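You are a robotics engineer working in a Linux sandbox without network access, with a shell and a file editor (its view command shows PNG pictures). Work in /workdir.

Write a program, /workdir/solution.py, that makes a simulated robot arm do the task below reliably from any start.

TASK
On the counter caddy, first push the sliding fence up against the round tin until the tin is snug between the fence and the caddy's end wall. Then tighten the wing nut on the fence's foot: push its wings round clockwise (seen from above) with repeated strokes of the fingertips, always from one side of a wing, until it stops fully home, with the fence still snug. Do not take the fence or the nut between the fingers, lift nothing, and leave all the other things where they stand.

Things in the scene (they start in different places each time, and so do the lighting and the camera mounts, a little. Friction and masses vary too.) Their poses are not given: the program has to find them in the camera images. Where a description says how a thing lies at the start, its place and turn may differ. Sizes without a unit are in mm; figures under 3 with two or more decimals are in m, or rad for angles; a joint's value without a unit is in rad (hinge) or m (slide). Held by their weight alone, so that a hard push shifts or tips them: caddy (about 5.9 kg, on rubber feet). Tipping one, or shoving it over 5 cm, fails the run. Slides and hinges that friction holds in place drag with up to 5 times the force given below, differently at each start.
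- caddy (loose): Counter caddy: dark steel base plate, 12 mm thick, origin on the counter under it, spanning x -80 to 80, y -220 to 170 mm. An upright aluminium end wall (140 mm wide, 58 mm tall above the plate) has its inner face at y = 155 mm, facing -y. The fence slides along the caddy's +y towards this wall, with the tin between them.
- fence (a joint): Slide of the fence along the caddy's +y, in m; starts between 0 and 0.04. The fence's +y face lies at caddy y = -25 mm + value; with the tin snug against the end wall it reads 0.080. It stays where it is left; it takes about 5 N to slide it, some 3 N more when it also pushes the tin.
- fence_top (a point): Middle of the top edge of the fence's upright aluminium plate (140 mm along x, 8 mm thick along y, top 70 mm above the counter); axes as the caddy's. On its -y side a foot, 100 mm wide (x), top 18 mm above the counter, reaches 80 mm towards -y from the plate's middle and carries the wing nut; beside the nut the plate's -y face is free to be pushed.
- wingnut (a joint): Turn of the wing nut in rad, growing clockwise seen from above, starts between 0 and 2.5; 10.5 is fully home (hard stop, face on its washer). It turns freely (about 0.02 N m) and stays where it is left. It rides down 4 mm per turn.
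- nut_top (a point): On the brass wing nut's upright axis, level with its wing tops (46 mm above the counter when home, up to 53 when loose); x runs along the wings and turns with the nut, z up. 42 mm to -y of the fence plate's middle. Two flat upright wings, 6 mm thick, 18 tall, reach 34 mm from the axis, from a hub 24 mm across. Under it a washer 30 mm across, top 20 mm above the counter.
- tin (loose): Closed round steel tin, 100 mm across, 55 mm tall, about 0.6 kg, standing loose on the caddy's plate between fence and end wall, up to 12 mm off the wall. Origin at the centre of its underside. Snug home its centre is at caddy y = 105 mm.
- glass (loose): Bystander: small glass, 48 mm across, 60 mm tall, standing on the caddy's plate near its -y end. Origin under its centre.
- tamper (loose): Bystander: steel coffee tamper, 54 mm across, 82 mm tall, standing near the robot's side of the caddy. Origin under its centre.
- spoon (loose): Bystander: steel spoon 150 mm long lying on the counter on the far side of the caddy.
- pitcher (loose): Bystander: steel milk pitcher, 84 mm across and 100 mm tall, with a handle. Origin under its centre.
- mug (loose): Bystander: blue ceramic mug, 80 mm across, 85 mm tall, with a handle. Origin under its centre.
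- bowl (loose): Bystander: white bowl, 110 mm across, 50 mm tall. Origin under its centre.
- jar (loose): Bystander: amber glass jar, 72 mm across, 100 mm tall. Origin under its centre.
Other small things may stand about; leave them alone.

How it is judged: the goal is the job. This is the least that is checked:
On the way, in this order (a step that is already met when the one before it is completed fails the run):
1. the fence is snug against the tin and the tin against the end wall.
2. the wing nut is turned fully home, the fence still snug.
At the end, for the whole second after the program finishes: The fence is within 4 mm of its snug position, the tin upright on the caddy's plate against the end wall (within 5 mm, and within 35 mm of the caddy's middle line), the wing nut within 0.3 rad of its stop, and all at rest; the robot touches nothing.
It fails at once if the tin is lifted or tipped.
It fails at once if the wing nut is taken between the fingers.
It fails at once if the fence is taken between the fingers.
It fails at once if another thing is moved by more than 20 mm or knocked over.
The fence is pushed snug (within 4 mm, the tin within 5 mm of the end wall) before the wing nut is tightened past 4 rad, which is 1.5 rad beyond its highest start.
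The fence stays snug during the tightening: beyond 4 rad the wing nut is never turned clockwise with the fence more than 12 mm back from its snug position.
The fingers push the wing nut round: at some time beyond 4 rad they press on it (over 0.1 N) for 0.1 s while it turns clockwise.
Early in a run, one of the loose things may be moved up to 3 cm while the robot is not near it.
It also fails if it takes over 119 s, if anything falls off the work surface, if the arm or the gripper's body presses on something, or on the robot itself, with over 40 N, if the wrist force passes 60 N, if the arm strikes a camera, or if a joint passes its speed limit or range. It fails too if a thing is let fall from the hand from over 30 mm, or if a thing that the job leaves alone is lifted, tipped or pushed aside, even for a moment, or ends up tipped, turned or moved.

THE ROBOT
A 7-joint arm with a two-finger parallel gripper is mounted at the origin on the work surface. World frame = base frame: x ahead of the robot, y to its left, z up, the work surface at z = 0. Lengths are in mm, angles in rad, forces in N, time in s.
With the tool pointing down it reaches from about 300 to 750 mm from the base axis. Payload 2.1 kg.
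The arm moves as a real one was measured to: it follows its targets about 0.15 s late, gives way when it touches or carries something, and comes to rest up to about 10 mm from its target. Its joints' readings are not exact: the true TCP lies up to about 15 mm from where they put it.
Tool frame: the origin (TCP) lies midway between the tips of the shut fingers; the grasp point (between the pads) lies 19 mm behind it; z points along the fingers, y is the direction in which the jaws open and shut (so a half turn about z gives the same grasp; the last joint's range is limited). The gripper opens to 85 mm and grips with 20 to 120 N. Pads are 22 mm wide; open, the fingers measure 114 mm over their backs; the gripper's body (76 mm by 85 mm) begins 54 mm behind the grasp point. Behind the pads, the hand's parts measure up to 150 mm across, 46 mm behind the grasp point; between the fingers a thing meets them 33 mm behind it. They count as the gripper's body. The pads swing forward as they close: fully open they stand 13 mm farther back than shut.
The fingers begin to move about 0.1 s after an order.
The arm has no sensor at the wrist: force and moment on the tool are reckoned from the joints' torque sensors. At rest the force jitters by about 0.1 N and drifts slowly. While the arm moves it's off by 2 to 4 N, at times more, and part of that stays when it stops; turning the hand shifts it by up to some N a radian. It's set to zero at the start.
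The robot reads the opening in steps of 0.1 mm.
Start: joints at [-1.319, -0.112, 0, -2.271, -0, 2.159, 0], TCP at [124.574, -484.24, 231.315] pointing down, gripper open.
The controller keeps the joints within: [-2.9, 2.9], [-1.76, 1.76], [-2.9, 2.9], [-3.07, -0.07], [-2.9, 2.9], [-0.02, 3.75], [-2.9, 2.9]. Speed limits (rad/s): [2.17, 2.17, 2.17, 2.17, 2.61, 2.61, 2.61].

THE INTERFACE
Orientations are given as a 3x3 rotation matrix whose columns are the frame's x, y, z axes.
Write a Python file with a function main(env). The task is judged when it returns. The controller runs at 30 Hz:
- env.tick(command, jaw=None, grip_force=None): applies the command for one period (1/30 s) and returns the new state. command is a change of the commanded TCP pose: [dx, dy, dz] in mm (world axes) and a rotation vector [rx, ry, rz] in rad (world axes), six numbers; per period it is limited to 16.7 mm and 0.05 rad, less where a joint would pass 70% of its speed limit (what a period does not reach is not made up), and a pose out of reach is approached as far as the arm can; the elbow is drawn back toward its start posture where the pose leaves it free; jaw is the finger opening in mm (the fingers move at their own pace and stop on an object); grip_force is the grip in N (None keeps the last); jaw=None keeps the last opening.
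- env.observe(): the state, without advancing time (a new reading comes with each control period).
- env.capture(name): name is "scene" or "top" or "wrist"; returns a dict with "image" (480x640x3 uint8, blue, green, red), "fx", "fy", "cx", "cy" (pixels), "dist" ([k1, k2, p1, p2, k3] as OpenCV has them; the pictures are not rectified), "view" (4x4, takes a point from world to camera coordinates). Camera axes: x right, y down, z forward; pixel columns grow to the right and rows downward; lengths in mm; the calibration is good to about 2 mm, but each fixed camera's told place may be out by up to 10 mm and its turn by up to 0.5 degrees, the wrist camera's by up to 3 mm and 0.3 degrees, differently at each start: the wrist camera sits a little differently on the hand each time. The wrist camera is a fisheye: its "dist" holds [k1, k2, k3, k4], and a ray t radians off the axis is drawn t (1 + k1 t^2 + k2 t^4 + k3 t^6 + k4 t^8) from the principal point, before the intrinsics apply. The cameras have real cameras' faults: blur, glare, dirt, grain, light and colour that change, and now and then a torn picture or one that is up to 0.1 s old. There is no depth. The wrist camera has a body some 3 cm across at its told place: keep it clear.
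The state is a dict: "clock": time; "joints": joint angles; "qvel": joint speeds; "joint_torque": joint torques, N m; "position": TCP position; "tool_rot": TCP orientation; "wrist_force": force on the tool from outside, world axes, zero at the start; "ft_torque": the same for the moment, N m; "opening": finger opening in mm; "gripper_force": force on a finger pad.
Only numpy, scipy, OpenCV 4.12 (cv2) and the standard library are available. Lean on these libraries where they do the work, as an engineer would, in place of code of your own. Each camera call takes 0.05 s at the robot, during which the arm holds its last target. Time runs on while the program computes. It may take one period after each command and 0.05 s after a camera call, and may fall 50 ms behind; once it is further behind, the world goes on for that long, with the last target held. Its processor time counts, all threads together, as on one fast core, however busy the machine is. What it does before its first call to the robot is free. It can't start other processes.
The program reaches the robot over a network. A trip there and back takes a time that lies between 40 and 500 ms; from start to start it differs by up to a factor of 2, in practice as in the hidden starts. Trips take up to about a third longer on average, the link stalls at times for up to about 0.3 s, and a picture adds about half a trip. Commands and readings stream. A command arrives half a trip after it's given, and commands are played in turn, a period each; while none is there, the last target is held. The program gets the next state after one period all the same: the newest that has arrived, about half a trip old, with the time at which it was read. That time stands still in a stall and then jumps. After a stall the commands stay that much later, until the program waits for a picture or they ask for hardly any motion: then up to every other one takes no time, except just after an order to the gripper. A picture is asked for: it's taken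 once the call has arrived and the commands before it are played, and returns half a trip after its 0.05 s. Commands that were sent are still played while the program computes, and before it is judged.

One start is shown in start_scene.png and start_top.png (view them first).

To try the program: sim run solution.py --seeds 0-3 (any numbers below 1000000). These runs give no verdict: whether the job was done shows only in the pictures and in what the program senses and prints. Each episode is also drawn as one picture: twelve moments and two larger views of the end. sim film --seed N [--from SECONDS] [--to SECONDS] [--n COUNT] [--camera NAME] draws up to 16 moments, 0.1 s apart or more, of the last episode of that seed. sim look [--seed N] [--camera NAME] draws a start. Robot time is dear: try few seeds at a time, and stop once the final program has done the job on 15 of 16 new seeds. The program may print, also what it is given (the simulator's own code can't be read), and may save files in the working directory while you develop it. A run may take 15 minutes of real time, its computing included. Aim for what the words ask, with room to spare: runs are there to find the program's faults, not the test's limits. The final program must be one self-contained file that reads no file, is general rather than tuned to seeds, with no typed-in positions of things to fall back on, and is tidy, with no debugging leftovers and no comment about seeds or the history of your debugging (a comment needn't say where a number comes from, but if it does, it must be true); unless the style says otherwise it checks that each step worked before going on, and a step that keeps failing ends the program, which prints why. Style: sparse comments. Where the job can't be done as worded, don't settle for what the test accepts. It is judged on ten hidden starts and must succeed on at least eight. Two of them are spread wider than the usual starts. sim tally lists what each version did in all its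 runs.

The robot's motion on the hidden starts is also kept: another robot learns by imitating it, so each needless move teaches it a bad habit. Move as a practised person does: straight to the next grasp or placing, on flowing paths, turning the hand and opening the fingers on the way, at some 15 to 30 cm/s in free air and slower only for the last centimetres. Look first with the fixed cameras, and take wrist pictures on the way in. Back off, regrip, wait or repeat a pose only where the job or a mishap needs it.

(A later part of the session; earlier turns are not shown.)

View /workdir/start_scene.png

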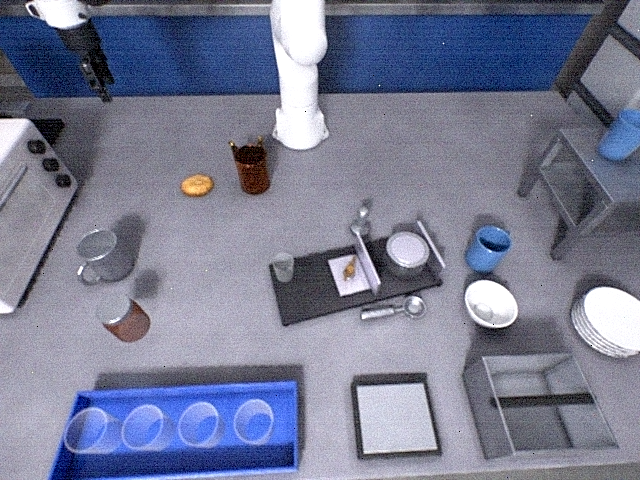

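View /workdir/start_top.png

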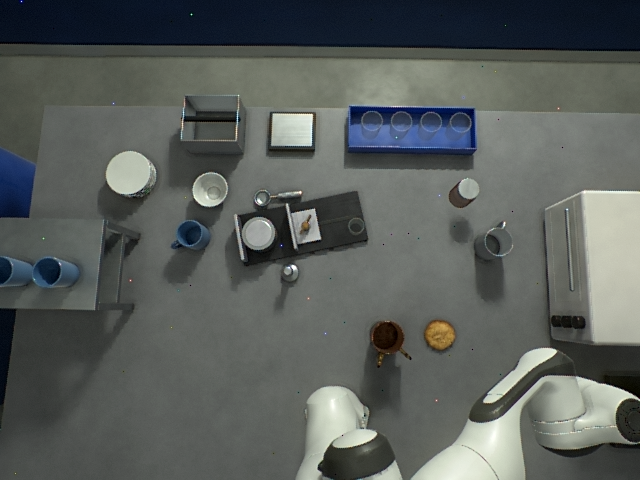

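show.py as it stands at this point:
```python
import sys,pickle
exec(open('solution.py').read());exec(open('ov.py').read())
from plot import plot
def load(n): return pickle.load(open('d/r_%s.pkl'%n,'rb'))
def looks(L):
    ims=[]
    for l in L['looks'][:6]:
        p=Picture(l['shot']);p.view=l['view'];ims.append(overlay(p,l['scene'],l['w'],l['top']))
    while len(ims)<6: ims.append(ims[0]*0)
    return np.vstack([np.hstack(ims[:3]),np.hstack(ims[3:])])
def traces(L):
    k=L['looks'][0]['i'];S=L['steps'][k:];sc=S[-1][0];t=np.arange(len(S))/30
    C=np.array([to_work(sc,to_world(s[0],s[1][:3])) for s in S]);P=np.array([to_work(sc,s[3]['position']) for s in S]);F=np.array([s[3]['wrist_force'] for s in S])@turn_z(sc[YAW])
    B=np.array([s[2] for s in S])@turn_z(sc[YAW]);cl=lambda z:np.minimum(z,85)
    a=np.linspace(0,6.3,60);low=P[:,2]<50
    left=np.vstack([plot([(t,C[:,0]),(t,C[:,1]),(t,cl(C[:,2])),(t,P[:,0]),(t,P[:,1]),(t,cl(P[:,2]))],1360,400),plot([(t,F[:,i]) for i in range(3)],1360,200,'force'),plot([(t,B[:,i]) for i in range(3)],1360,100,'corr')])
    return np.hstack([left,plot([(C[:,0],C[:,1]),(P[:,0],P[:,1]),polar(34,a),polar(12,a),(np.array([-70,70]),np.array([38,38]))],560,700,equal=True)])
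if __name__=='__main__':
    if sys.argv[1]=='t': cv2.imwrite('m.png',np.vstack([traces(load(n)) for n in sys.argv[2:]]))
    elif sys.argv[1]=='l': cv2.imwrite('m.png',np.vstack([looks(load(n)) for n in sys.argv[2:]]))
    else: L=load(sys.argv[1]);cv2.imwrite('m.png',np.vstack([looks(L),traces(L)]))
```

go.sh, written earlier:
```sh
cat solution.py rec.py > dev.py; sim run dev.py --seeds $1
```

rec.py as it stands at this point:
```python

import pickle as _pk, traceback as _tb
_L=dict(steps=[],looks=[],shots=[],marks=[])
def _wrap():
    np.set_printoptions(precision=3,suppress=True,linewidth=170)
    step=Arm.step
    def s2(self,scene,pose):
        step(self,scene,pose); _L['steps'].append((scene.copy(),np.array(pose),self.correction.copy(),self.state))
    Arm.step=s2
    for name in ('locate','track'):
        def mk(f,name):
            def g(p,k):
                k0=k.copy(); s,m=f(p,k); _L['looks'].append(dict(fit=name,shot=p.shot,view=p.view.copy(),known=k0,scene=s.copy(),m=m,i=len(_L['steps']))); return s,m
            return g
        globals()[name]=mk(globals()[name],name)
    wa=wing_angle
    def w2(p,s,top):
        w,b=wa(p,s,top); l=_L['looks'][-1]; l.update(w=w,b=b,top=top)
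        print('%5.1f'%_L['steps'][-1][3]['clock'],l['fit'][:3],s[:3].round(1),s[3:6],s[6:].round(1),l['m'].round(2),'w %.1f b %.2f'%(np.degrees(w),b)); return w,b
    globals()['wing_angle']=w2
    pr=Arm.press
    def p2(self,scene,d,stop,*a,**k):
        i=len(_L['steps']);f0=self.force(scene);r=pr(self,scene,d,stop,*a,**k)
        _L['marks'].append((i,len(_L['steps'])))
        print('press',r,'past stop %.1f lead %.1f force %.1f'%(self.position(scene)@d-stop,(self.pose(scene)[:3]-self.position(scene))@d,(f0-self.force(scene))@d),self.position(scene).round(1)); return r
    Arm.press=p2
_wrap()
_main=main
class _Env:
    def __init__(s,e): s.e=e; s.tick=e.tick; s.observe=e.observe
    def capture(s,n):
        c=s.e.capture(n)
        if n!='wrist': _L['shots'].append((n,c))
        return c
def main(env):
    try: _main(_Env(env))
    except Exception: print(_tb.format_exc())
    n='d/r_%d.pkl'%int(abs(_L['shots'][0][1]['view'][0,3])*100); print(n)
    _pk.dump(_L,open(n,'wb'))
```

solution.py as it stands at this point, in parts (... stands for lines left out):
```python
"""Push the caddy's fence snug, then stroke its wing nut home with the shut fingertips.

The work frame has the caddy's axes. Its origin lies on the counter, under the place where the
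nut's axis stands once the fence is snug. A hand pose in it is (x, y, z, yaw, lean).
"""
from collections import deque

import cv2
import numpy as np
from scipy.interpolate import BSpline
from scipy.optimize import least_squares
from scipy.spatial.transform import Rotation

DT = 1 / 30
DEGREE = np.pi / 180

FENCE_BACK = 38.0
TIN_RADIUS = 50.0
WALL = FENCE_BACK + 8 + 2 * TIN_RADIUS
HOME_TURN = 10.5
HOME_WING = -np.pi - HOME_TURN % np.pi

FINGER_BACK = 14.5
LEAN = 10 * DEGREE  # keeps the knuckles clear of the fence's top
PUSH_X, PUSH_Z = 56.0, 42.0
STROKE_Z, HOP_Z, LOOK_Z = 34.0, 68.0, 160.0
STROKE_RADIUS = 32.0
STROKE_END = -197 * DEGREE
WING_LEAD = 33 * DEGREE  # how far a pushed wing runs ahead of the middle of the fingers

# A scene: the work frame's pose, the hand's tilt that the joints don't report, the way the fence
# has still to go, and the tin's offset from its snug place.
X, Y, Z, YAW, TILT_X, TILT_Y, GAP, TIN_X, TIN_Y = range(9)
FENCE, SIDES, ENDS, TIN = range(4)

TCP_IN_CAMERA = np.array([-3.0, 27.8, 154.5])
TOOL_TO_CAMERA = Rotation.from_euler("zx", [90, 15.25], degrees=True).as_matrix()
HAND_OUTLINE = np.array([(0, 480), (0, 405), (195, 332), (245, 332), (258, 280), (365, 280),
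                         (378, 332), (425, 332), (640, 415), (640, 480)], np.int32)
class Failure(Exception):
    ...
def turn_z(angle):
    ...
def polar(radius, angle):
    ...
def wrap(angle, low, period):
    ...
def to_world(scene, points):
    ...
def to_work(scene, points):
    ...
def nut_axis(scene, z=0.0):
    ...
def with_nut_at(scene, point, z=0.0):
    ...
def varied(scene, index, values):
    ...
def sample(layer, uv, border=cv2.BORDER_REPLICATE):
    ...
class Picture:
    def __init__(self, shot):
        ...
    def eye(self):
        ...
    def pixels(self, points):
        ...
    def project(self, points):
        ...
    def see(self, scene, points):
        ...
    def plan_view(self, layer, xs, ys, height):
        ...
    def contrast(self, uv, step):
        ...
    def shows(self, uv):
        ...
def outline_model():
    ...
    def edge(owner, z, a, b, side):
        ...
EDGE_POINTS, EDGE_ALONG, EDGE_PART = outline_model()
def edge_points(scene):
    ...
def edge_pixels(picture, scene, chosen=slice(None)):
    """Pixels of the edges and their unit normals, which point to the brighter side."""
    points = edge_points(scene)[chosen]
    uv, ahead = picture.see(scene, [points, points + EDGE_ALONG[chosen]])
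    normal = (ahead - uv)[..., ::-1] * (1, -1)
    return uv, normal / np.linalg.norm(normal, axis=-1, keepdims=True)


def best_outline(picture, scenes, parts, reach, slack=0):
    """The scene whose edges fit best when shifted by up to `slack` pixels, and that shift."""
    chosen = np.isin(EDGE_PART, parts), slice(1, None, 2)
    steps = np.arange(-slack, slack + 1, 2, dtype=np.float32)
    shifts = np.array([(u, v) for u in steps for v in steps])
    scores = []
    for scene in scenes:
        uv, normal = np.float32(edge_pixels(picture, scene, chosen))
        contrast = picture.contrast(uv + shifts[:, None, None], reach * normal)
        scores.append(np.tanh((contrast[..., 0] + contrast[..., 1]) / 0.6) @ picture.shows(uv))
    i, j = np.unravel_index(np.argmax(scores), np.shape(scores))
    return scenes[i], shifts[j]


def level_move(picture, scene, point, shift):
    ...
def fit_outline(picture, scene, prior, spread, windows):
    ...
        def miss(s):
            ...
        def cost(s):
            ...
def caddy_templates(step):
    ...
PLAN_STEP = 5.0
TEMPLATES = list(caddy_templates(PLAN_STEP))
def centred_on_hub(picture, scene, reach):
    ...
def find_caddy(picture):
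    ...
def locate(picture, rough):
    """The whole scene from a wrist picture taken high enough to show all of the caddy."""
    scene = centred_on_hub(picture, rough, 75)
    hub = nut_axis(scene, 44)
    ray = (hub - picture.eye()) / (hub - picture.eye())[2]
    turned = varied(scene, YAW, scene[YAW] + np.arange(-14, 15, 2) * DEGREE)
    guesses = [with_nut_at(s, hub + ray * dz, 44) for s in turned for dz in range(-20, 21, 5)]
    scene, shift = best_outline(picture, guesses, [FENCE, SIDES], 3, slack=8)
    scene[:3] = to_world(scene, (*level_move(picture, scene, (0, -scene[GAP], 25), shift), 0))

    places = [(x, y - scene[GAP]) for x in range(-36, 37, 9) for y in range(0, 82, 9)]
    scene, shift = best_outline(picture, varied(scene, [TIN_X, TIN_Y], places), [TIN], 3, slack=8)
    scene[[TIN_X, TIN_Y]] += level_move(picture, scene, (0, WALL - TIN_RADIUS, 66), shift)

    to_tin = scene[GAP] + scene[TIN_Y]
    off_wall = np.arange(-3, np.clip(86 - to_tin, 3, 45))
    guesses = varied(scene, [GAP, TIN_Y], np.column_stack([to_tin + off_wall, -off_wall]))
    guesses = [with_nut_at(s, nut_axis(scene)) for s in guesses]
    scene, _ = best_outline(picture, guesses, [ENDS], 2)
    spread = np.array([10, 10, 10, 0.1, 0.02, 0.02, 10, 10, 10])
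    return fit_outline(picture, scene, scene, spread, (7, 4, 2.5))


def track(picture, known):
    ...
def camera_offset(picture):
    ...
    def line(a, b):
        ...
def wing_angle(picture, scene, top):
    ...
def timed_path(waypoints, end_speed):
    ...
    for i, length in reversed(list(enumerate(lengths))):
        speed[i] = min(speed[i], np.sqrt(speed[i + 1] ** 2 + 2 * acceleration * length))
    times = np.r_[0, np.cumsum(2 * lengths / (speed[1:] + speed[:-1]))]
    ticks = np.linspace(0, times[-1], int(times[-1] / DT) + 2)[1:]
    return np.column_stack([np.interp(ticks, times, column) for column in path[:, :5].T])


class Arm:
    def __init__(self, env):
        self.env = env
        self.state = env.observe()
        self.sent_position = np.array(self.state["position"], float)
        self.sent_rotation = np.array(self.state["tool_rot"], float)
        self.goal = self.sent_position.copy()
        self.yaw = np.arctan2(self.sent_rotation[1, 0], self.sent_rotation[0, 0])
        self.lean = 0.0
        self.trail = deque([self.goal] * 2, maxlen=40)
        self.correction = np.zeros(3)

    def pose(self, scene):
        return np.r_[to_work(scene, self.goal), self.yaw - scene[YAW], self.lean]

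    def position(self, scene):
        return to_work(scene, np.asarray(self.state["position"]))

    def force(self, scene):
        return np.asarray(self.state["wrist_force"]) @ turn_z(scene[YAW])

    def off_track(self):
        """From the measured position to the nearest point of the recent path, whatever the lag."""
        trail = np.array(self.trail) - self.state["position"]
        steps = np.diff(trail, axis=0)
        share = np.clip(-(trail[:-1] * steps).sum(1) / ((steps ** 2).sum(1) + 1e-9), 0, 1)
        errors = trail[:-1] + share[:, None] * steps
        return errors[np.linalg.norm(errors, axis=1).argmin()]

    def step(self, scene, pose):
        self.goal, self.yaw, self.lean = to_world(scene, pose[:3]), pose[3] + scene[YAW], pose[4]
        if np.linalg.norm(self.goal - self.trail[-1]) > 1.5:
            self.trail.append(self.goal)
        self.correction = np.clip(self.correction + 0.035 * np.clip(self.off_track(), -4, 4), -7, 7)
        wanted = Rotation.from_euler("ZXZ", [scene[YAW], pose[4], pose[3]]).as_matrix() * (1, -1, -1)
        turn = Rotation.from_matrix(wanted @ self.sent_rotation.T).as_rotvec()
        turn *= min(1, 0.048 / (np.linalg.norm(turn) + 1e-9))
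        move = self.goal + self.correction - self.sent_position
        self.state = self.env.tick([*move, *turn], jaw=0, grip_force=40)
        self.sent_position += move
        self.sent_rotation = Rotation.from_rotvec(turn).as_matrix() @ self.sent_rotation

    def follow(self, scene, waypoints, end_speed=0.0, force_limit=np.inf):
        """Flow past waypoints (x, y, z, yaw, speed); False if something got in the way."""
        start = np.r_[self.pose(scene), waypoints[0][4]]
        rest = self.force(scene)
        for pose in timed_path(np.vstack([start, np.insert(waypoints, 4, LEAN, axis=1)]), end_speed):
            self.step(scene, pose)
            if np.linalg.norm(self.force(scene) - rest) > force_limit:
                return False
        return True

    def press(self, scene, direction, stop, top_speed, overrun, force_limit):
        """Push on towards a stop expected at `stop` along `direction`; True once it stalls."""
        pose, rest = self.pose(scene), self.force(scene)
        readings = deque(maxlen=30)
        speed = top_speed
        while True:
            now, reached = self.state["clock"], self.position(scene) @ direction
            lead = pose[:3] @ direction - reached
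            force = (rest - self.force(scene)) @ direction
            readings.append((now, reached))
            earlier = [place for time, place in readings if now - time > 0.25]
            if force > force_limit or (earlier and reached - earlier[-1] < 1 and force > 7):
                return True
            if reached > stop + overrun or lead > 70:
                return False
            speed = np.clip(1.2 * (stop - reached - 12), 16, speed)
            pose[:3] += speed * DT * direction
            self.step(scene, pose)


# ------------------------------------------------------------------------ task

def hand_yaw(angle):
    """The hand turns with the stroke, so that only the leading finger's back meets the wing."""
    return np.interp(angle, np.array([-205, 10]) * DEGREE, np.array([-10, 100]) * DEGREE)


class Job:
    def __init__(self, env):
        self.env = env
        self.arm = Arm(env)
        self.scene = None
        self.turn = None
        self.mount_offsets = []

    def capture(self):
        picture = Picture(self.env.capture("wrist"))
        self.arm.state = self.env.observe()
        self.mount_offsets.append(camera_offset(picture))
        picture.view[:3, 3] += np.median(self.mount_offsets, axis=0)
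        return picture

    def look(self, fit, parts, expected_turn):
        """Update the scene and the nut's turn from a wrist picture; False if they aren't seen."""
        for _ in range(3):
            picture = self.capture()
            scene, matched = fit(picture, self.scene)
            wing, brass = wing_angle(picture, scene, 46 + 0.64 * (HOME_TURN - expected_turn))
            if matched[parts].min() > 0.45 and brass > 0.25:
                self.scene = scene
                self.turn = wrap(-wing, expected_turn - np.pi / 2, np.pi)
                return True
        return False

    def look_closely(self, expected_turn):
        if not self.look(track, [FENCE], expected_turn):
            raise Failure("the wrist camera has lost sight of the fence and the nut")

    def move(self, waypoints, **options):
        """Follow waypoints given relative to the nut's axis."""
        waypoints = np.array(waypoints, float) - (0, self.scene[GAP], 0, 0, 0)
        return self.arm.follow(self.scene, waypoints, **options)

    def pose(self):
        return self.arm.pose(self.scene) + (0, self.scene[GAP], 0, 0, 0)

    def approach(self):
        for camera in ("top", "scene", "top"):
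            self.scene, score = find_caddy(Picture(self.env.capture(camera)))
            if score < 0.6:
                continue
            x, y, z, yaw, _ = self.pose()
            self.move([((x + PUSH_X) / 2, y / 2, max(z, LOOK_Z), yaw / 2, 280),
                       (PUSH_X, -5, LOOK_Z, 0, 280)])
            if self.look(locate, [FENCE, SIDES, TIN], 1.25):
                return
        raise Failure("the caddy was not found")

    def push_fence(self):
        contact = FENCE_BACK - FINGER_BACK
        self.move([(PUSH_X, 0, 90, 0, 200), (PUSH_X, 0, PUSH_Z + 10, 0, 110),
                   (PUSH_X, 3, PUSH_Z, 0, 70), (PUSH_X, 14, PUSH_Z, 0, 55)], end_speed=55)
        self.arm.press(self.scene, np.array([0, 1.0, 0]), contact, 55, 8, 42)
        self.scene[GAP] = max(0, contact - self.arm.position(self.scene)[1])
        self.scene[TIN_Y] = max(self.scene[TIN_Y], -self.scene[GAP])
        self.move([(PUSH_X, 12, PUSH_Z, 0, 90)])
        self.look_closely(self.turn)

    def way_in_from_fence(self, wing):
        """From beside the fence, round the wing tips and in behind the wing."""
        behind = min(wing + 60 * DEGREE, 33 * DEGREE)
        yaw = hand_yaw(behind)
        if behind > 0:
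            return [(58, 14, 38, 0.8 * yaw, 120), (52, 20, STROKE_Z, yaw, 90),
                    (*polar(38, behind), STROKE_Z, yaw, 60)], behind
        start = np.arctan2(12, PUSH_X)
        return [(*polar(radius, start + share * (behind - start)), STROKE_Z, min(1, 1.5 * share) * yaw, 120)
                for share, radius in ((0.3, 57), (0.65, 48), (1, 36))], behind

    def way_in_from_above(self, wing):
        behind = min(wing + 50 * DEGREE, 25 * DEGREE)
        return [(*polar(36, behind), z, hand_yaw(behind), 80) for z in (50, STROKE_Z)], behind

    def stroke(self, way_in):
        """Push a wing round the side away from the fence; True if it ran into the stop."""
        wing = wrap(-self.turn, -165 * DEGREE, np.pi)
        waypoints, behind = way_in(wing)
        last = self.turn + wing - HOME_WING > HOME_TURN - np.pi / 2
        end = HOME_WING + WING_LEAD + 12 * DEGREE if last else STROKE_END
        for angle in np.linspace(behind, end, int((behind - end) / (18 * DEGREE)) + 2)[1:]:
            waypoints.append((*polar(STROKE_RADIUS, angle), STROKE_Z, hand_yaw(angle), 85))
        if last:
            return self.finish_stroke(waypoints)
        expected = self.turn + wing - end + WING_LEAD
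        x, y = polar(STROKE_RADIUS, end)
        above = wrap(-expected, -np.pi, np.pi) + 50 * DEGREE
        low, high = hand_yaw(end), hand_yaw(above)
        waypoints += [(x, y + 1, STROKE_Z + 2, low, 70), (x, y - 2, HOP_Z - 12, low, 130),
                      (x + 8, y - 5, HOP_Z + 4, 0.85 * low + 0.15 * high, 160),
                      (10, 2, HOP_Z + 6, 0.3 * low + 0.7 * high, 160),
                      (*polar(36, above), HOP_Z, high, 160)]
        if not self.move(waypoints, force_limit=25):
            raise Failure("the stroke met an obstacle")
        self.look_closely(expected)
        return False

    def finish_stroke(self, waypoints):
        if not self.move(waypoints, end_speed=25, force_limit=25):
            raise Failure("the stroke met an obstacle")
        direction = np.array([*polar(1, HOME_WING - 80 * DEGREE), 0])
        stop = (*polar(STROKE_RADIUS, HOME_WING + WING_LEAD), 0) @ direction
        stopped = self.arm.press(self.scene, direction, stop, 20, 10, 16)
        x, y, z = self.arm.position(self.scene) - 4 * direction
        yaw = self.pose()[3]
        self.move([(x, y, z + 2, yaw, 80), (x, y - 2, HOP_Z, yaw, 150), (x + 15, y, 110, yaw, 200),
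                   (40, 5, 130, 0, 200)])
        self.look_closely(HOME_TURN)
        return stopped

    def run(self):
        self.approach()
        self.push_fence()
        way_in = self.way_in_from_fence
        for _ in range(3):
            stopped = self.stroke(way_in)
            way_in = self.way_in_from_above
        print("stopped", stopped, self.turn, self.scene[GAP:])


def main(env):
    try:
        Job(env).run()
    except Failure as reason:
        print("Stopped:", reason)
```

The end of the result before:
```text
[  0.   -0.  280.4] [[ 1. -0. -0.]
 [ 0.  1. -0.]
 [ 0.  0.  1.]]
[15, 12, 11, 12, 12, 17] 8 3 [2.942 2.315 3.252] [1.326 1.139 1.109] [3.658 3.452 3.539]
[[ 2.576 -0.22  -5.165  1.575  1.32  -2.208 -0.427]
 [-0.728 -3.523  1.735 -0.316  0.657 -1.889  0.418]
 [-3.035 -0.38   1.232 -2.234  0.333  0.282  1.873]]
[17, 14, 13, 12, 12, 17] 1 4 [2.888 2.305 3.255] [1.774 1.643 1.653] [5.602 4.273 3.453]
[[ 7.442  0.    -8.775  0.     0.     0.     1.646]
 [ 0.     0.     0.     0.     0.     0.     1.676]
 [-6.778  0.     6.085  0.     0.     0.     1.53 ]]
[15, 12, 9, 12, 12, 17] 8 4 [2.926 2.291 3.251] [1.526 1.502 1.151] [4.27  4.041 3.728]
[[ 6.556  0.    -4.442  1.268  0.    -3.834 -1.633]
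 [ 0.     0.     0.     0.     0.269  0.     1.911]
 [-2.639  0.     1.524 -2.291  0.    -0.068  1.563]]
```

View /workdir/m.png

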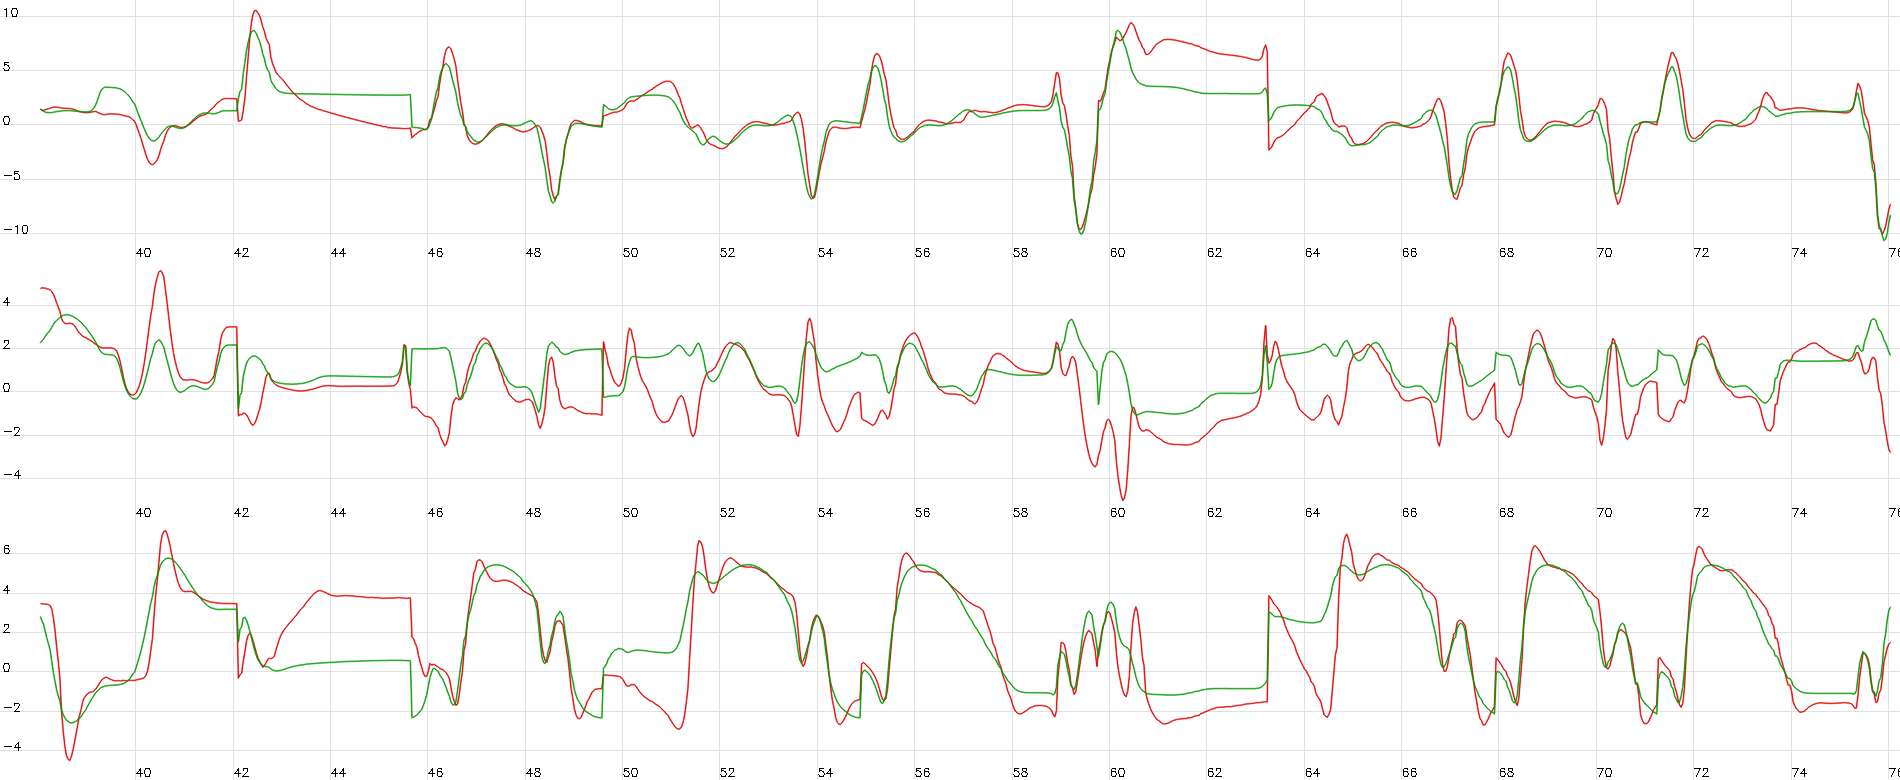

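```bash
cd /workdir; python3 - <<'E'
s=open('solution.py').read()
s=s.replace("from collections import deque\n\n","")
s=s.replace("FINGER_BACK = 14.5\n","").replace("PUSH_X, PUSH_Z = 56.0, 42.0","PUSH_X, PUSH_Z = 56.0, 42.0\nPUSH_CONTACT = FENCE_BACK - 10")
s=s.replace("34.0, 68.0, 160.0","32.0, 68.0, 160.0").replace("WING_LEAD = 33","WING_LEAD = 30")
s=s.replace("""
# A scene:""","""
# How far the arm falls behind its target (outward, sideways, up), fitted to moves in free air:
# per mm/s of speed, per direction last moved, and always.
ARM_LAG = np.array([[0.06, 0, -0.05], [0, 0, 0.017], [-0.03, 0, 0.047]])
ARM_DRAG = np.array([[1.6, 1.3, -2.2], [-0.3, 0.7, -1.9], [-2.2, 0.3, 0.3]])
ARM_SAG = np.array([-0.4, 0.4, 1.9])

# A scene:""")
s=s.replace("def best_outline(picture, scenes, parts, reach, slack=0):","def best_outline(picture, scenes, parts, reach, slack=0, penalty=0.0):")
s=s.replace("    i, j = np.unravel_index(np.argmax(scores), np.shape(scores))","    scores = np.array(scores) - np.reshape(penalty, (-1, 1))\n    i, j = np.unravel_index(scores.argmax(), scores.shape)")
s=s.replace("[ENDS], 2)","[ENDS], 2, penalty=2.0 * (off_wall > 14))")
a=s.index("class Arm:")
s=s[:a]+'''class Arm:
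    def __init__(self, env):
        self.env = env
        self.state = env.observe()
        self.sent_position = np.array(self.state["position"], float)
        self.sent_rotation = np.array(self.state["tool_rot"], float)
        self.goal = self.sent_position.copy()
        self.yaw = np.arctan2(self.sent_rotation[1, 0], self.sent_rotation[0, 0])
        self.lean = 0.0
        self.velocity = np.zeros(3)
        self.last_moved = np.zeros(3)

    def pose(self, scene):
        return np.r_[to_work(scene, self.goal), self.yaw - scene[YAW], self.lean]

    def position(self, scene):
        return to_work(scene, np.asarray(self.state["position"]))

    def force(self, scene):
        return np.asarray(self.state["wrist_force"]) @ turn_z(scene[YAW])

    def shortfall(self, goal):
        radial = turn_z(np.arctan2(goal[1], goal[0]))
        move = (goal - self.goal) @ radial
        self.velocity += 0.4 * (move / DT - self.velocity)
        self.last_moved = np.clip(self.last_moved + move / 8, -1, 1)
        return radial @ (ARM_LAG @ self.velocity + ARM_DRAG @ self.last_moved + ARM_SAG)

    def step(self, scene, pose):
        goal = to_world(scene, pose[:3])
        move = goal + self.shortfall(goal) - self.sent_position
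        self.goal, self.yaw, self.lean = goal, pose[3] + scene[YAW], pose[4]
        wanted = Rotation.from_euler("ZXZ", [scene[YAW], pose[4], pose[3]]).as_matrix() * (1, -1, -1)
        turn = Rotation.from_matrix(wanted @ self.sent_rotation.T).as_rotvec()
        turn *= min(1, 0.048 / (np.linalg.norm(turn) + 1e-9))
        self.state = self.env.tick([*move, *turn], jaw=0, grip_force=40)
        self.sent_position += move
        self.sent_rotation = Rotation.from_rotvec(turn).as_matrix() @ self.sent_rotation

    def follow(self, scene, waypoints, end_speed=0.0, force_limit=np.inf):
        """Flow past waypoints (x, y, z, yaw, speed); False if something got in the way."""
        start = np.r_[self.pose(scene), waypoints[0][4]]
        rest = self.force(scene)
        for pose in timed_path(np.vstack([start, np.insert(waypoints, 4, LEAN, axis=1)]), end_speed):
            self.step(scene, pose)
            if np.linalg.norm(self.force(scene) - rest) > force_limit:
                return False
        return True

    def press(self, scene, direction, stop, overrun, speed, force_limit):
        """Push on towards a stop expected at `stop` along `direction`; True once the hand stalls."""
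        pose, rest = self.pose(scene), self.force(scene)
        readings, pushed, clock = [], 0.0, self.state["clock"]
        while True:
            reached = self.position(scene) @ direction
            force = (rest - self.force(scene)) @ direction
            readings.append((pushed, reached))
            # Short of the stop, friction may hold for a while before it gives.
            patience = 8 + 1.5 * max(0, stop - reached)
            earlier = [place for then, place in readings if pushed - then > patience]
            if force > force_limit or (force > 4 and earlier and reached - earlier[-1] < 2.5):
                return True
            if reached > stop + overrun or pose[:3] @ direction > reached + 85:
                return False
            speed = np.clip(1.5 * (stop - reached - 10), 22, speed)
            pose[:3] += speed * DT * direction
            self.step(scene, pose)
            pushed += speed * min(self.state["clock"] - clock, 2 * DT)
            clock = self.state["clock"]


# ------------------------------------------------------------------------ task

def hand_yaw(angle):
    """The hand turns with the stroke, so that only the leading finger's back meets the wing."""
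    return np.interp(angle, np.array([-205, 10]) * DEGREE, np.array([-10, 100]) * DEGREE)


def next_wing(turn, latest):
    """The wing to push, at an angle no greater than `latest`, and whether it will reach home."""
    wing = HOME_WING + max(0, HOME_TURN - turn)
    return (wing, True) if wing < latest else (wrap(wing, latest - np.pi, np.pi), False)


def drop_point(turn):
    """Where the fingers come down behind the next wing: (x, y), and the angle of that place."""
    angle = min(next_wing(turn, -15 * DEGREE)[0] + 50 * DEGREE, 25 * DEGREE)
    return polar(36, angle), angle


class Job:
    def __init__(self, env):
        self.env = env
        self.arm = Arm(env)
        self.scene = None
        self.turn = None
        self.fence_stalled = False
        self.nut_stalled = False
        self.beside_fence = False
        self.mount_offsets = []

    def pose(self):
        """The hand's target, relative to the nut's axis."""
        return self.arm.pose(self.scene) + (0, self.scene[GAP], 0, 0, 0)

    def move(self, waypoints, **options):
        """Follow waypoints given relative to the nut's axis."""
        waypoints = np.array(waypoints, float) - (0, self.scene[GAP], 0, 0, 0)
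        return self.arm.follow(self.scene, waypoints, **options)

    def look(self, fit, parts, expected_turn):
        """Update the scene and the nut's turn from a wrist picture; False if they aren't seen."""
        for _ in range(2):
            picture = Picture(self.env.capture("wrist"))
            self.mount_offsets.append(camera_offset(picture))
            picture.view[:3, 3] += np.median(self.mount_offsets, axis=0)
            scene, matched = fit(picture, self.scene)
            wing, brass = wing_angle(picture, scene, 46 + 0.64 * (HOME_TURN - expected_turn))
            self.arm.state = self.env.observe()
            if matched[parts].min() > 0.45 and brass > 0.25:
                self.scene = scene
                self.turn = wrap(-wing, expected_turn - np.pi / 2, np.pi)
                return True
        return False

    def approach(self):
        for camera in ("top", "scene", "scene"):
            self.scene, score = find_caddy(Picture(self.env.capture(camera)))
            if score < 0.6:
                continue
            x, y, z, yaw, _ = self.pose()
            self.move([((x + PUSH_X) / 2, y / 2, max(z, LOOK_Z), yaw / 2, 280),
                       (PUSH_X, 0, LOOK_Z, 0, 280)])
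            if self.look(locate, [FENCE, SIDES, TIN], 1.25):
                return
        raise Failure("the caddy was not found")

    def rise(self, back_off=(0, 0, 0)):
        """Waypoints that take the load off the fingers and lift them clear."""
        x, y, z = self.arm.position(self.scene) + (0, self.scene[GAP], 0) + back_off
        yaw = self.pose()[3]
        self.beside_fence = False
        return [(x, y, z + 2, yaw, 90), (x, y - 2, max(z + 4, HOP_Z), yaw, 150),
                (x, y - 2, max(z + 6, 105), yaw, 200)]

    def survey(self, expected_turn):
        """After a mishap: rise and find everything afresh."""
        for x, y in ((PUSH_X, 0), (PUSH_X - 20, 30)):
            self.move(self.rise() + [(x, y, LOOK_Z, 0, 200)])
            if self.look(locate, [FENCE, SIDES, TIN], expected_turn):
                return
        raise Failure("the wrist camera has lost sight of the fence and the nut")

    def check(self, expected_turn):
        if not self.look(track, [FENCE], expected_turn):
            self.survey(expected_turn)

    def snug(self):
        return self.fence_stalled and self.scene[GAP] < 2.5

    def home(self):
        return self.nut_stalled and abs(self.turn - HOME_TURN) < 0.15

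    def push_fence(self):
        x, y, z, _, _ = self.pose()
        way = [(PUSH_X, 0, max(z, HOP_Z + 15), 0, 200)] if z < 100 else []
        way += [(PUSH_X, 0, min(100, max(z, HOP_Z)), 0, 200), (PUSH_X, 0, PUSH_Z + 10, 0, 110),
                (PUSH_X, 3, PUSH_Z, 0, 70), (PUSH_X, 14, PUSH_Z, 0, 65)]
        speed = np.clip(1.5 * self.scene[GAP], 25, 65)
        if not self.move(way, end_speed=speed, force_limit=18):
            return self.survey(self.turn)
        self.fence_stalled = self.arm.press(self.scene, np.array([0, 1.0, 0]), PUSH_CONTACT, 14, speed, 38)
        self.scene[GAP] = max(0, PUSH_CONTACT - self.arm.position(self.scene)[1])
        self.scene[TIN_Y] = max(self.scene[TIN_Y], -self.scene[GAP])
        self.move([(PUSH_X, 15, PUSH_Z, 0, 110)])
        self.beside_fence = True
        self.check(self.turn)
        if not self.snug():
            self.survey(self.turn)

    def way_in_from_fence(self, wing):
        """Round the wing tips and in behind the wing, turning the hand on the way."""
        behind = min(wing + 60 * DEGREE, 33 * DEGREE)
        yaw, start = hand_yaw(behind), 15 * DEGREE
        if behind > 5 * DEGREE:
            x, y = polar(37, behind)
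            way = [(PUSH_X + 1, 15, STROKE_Z + 4, 0.6 * yaw, 120), (51, max(y, 12), STROKE_Z, yaw, 90)]
            return way + [(x, y, STROKE_Z, yaw, 70)], behind
        return [(*polar(radius, start + share * (behind - start)), STROKE_Z, min(1, 1.5 * share) * yaw, 120)
                for share, radius in ((0.3, 57), (0.65, 48), (1, 36))], behind

    def way_in_from_above(self):
        place, behind = drop_point(self.turn)
        x, y, z, _, _ = self.pose()
        heights = (50, STROKE_Z)
        if np.hypot(x - place[0], y - place[1]) > 12:
            heights = (max(z, HOP_Z + 10), HOP_Z) + heights
        return [(*place, height, hand_yaw(behind), max(80, 1.5 * height)) for height in heights], behind

    def stroke(self):
        """Push one wing clockwise round the side away from the fence."""
        wing, last = next_wing(self.turn, (8 if self.beside_fence else -15) * DEGREE)
        if self.beside_fence and wing < -175 * DEGREE:
            self.move(self.rise())
        way, behind = self.way_in_from_fence(wing) if self.beside_fence else self.way_in_from_above()
        self.beside_fence = self.nut_stalled = False
        end = HOME_WING + WING_LEAD + 8 * DEGREE if last else STROKE_END
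        for angle in np.linspace(behind, end, int((behind - end) / (18 * DEGREE)) + 2)[1:]:
            way.append((*polar(STROKE_RADIUS, angle), STROKE_Z, hand_yaw(angle), 85))
        if last:
            self.stroke_home(way)
        else:
            self.stroke_and_return(way, self.turn + wing - end + WING_LEAD)

    def stroke_and_return(self, way, expected_turn):
        x, y, _, low, _ = way[-1]
        place, behind = drop_point(expected_turn)
        high = hand_yaw(behind)
        way += [(x, y + 1, STROKE_Z + 2, low, 70), (x, y - 2, HOP_Z - 12, low, 130),
                (x + 8, y - 5, HOP_Z + 2, 0.85 * low + 0.15 * high, 160),
                (10, 2, HOP_Z + 3, 0.3 * low + 0.7 * high, 160), (*place, HOP_Z, high, 160)]
        if self.move(way, force_limit=25):
            self.check(expected_turn)
        else:
            self.survey(self.turn + 1.2)

    def stroke_home(self, way):
        """The last stroke meets the stop pushing towards the tin, so it cannot drag the fence back."""
        if not self.move(way, end_speed=25, force_limit=25):
            return self.survey(min(self.turn + 1.2, HOME_TURN))
        direction = np.array([*polar(1, HOME_WING - 80 * DEGREE), 0])
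        stop = (*polar(STROKE_RADIUS, HOME_WING + WING_LEAD), 0) @ direction
        self.nut_stalled = self.arm.press(self.scene, direction, stop, 12, 25, 18)
        self.move(self.rise(-7 * direction) + [(40, 5, 130, 0, 200)])
        self.check(HOME_TURN)
        if self.turn > HOME_TURN + 0.2:
            self.turn -= np.pi  # it went past the stop's angle, so half a turn was miscounted

    def run(self):
        self.approach()
        pushes = strokes = 0
        while not (self.snug() and self.home()):
            if not self.snug():
                pushes += 1
                if pushes > 4:
                    raise Failure(f"the fence won't stay snug: {self.scene[GAP]:.0f} mm are left")
                self.push_fence()
            else:
                strokes += 1
                if strokes > 8:
                    raise Failure(f"the nut won't go home: it stands at {self.turn:.1f} rad")
                self.stroke()
        if self.beside_fence:
            self.move(self.rise())
        if abs(self.scene[TIN_X]) > 35:
            raise Failure("the tin is clamped, but too far off the caddy's middle line")
        print(f"Done: the fence is snug and the nut is home after {strokes} strokes.")


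def main(env):
    try:
        Job(env).run()
    except Failure as reason:
        print("Stopped:", reason)
'''
open('solution.py','w').write(s)
r=open('rec.py').read()
r=r.replace("self.correction.copy()","self.sent_position-self.goal").replace("'w %.1f b %.2f'%(np.degrees(w),b))","'w %.1f b %.2f'%(np.degrees(w),b),(p.view[:2,3]-p.shot['view'][:2,3]).round(1),'moved %.0f'%np.linalg.norm((nut_axis(s)-nut_axis(l['known']))[:2]))")
open('rec.py','w').write(r)
E
sh go.sh 1-3; python3 show.py t 3805 193 1938
```

View /workdir/m.png

```text
seed 1: ran (24.74 s, 0.07 s of it while the program computed)
  peaks (forces smoothed over 0.04 s; joint_speed as a share of its limit): {'wrist_N': 20.99, 'joint_speed': 0.51}
  printed:
      3.8 loc [618.3 173.1   2.5] [ 0.326 -0.011 -0.02 ] [50.3 -5.3 -6.4] [1.   0.97 0.75 1.  ] w -88.0 b 0.95 [-2.8  0.8] moved 33
    press True past stop 1.6 lead 36.2 force 17.4 [61.2 29.6 40.5]
      8.6 tra [618.4 173.    4.5] [ 0.334 -0.005 -0.024] [-1.  -4.7  1.1] [0.74 1.   0.6  0.7 ] w -88.1 b 0.92 [-2.8  0.6] moved 1
     13.4 tra [618.2 172.9   3.6] [ 0.344 -0.004 -0.025] [-1.4 -4.7  1.1] [0.83 0.9  0.   0.  ] w -50.8 b 0.93 [-2.8  0.8] moved 0
     17.8 tra [618.2 172.9   3.4] [ 0.345 -0.005 -0.026] [-1.4 -4.7  1.1] [0.92 0.95 0.   0.  ] w -50.1 b 0.93 [-2.8  0.9] moved 0
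    press True past stop 4.4 lead 17.4 force 10.3 [-24.8  20.7  33.5]
     23.0 tra [617.8 173.7   2.5] [ 0.329 -0.002 -0.026] [-0.  -4.5  1.2] [0.96 1.   0.8  1.  ] w -62.0 b 0.95 [-2.8  0.8] moved 1
    Done: the fence is snug and the nut is home after 3 strokes.
    d/r_3805.pkl
seed 2: ran (24.48 s, 0.05 s of it while the program computed)
  peaks (forces smoothed over 0.04 s; joint_speed as a share of its limit): {'wrist_N': 25.99, 'joint_speed': 0.51}
  printed:
      3.1 loc [560.2  23.    2.2] [-0.28  -0.007 -0.014] [45.9  1.1 -3.1] [0.89 0.72 0.94 1.  ] w 88.0 b 0.92 [-0.2  1.5] moved 11
    press True past stop 3.5 lead 34.1 force 21.4 [55.6 31.5 41.9]
      7.9 tra [559.9  24.    2.8] [-0.268 -0.    -0.023] [-1.7  2.4  2.1] [0.8  0.7  0.6  0.75] w 87.3 b 0.92 [-0.2  1.5] moved 3
     12.7 tra [558.9  24.1   0.9] [-0.264 -0.002 -0.022] [-3.1  2.4  2.1] [1.  0.6 0.  0. ] w -46.7 b 0.95 [-0.2  1.5] moved 2
     17.1 tra [558.8  24.1   0.6] [-0.263 -0.003 -0.022] [-3.6  2.4  2.1] [0.9 0.6 0.  0. ] w -46.2 b 0.95 [-0.2  1.4] moved 0
    press True past stop 6.2 lead 19.8 force 9.2 [-25.4  24.4  33.6]
     22.6 tra [560.6  24.8   1.4] [-0.276  0.001 -0.026] [-0.4  2.1  1.4] [0.83 0.77 0.9  1.  ] w -61.8 b 0.95 [-0.2  1.2] moved 3
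    Done: the fence is snug and the nut is home after 3 strokes.
    d/r_193.pkl
seed 3: ran (25.27 s, 0.16 s of it while the program computed)
  peaks (forces smoothed over 0.04 s; joint_speed as a share of its limit): {'wrist_N': 22.1, 'joint_speed': 0.49}
  printed:
      3.3 loc [624.8   2.8   3.7] [ 0.066 -0.019 -0.006] [ 42.4 -11.1  -5.4] [0.82 0.9  0.75 1.  ] w -29.4 b 0.96 [-0.5  0. ] moved 13
    press True past stop 3.3 lead 37.3 force 18.8 [61.7 31.3 39.5]
      8.4 tra [623.6   3.9   5.2] [ 0.074 -0.016 -0.01 ] [ -1.1 -10.4   1.8] [0.75 1.   0.33 0.81] w -28.9 b 0.86 [-0.5  0.2] moved 3
     14.1 tra [624.6   4.    4.4] [ 0.073 -0.014 -0.016] [ -1.6 -10.4   1.8] [1.   0.85 0.   0.  ] w -49.5 b 0.92 [-0.5  0. ] moved 1
     18.5 tra [624.4   4.    4.4] [ 0.076 -0.013 -0.018] [ -1.7 -10.4   1.8] [1.   0.85 0.   0.  ] w -51.2 b 0.93 [-0.5  0. ] moved 0
    press True past stop 3.3 lead 14.9 force 4.1 [-25.6  20.   33.1]
     23.5 tra [624.1   4.7   4. ] [ 0.068 -0.011 -0.018] [ -0.  -10.4   0.9] [0.79 0.77 0.9  1.  ] w -61.6 b 0.96 [-0.5  0. ] moved 1
    Done: the fence is snug and the nut is home after 3 strokes.
    d/r_1938.pkl
seed 1 drawn, picture: /workdir/pics/film_20_1.png
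seed 2 drawn, picture: /workdir/pics/film_20_2.png
seed 3 drawn, picture: /workdir/pics/film_20_3.png
3 run
```

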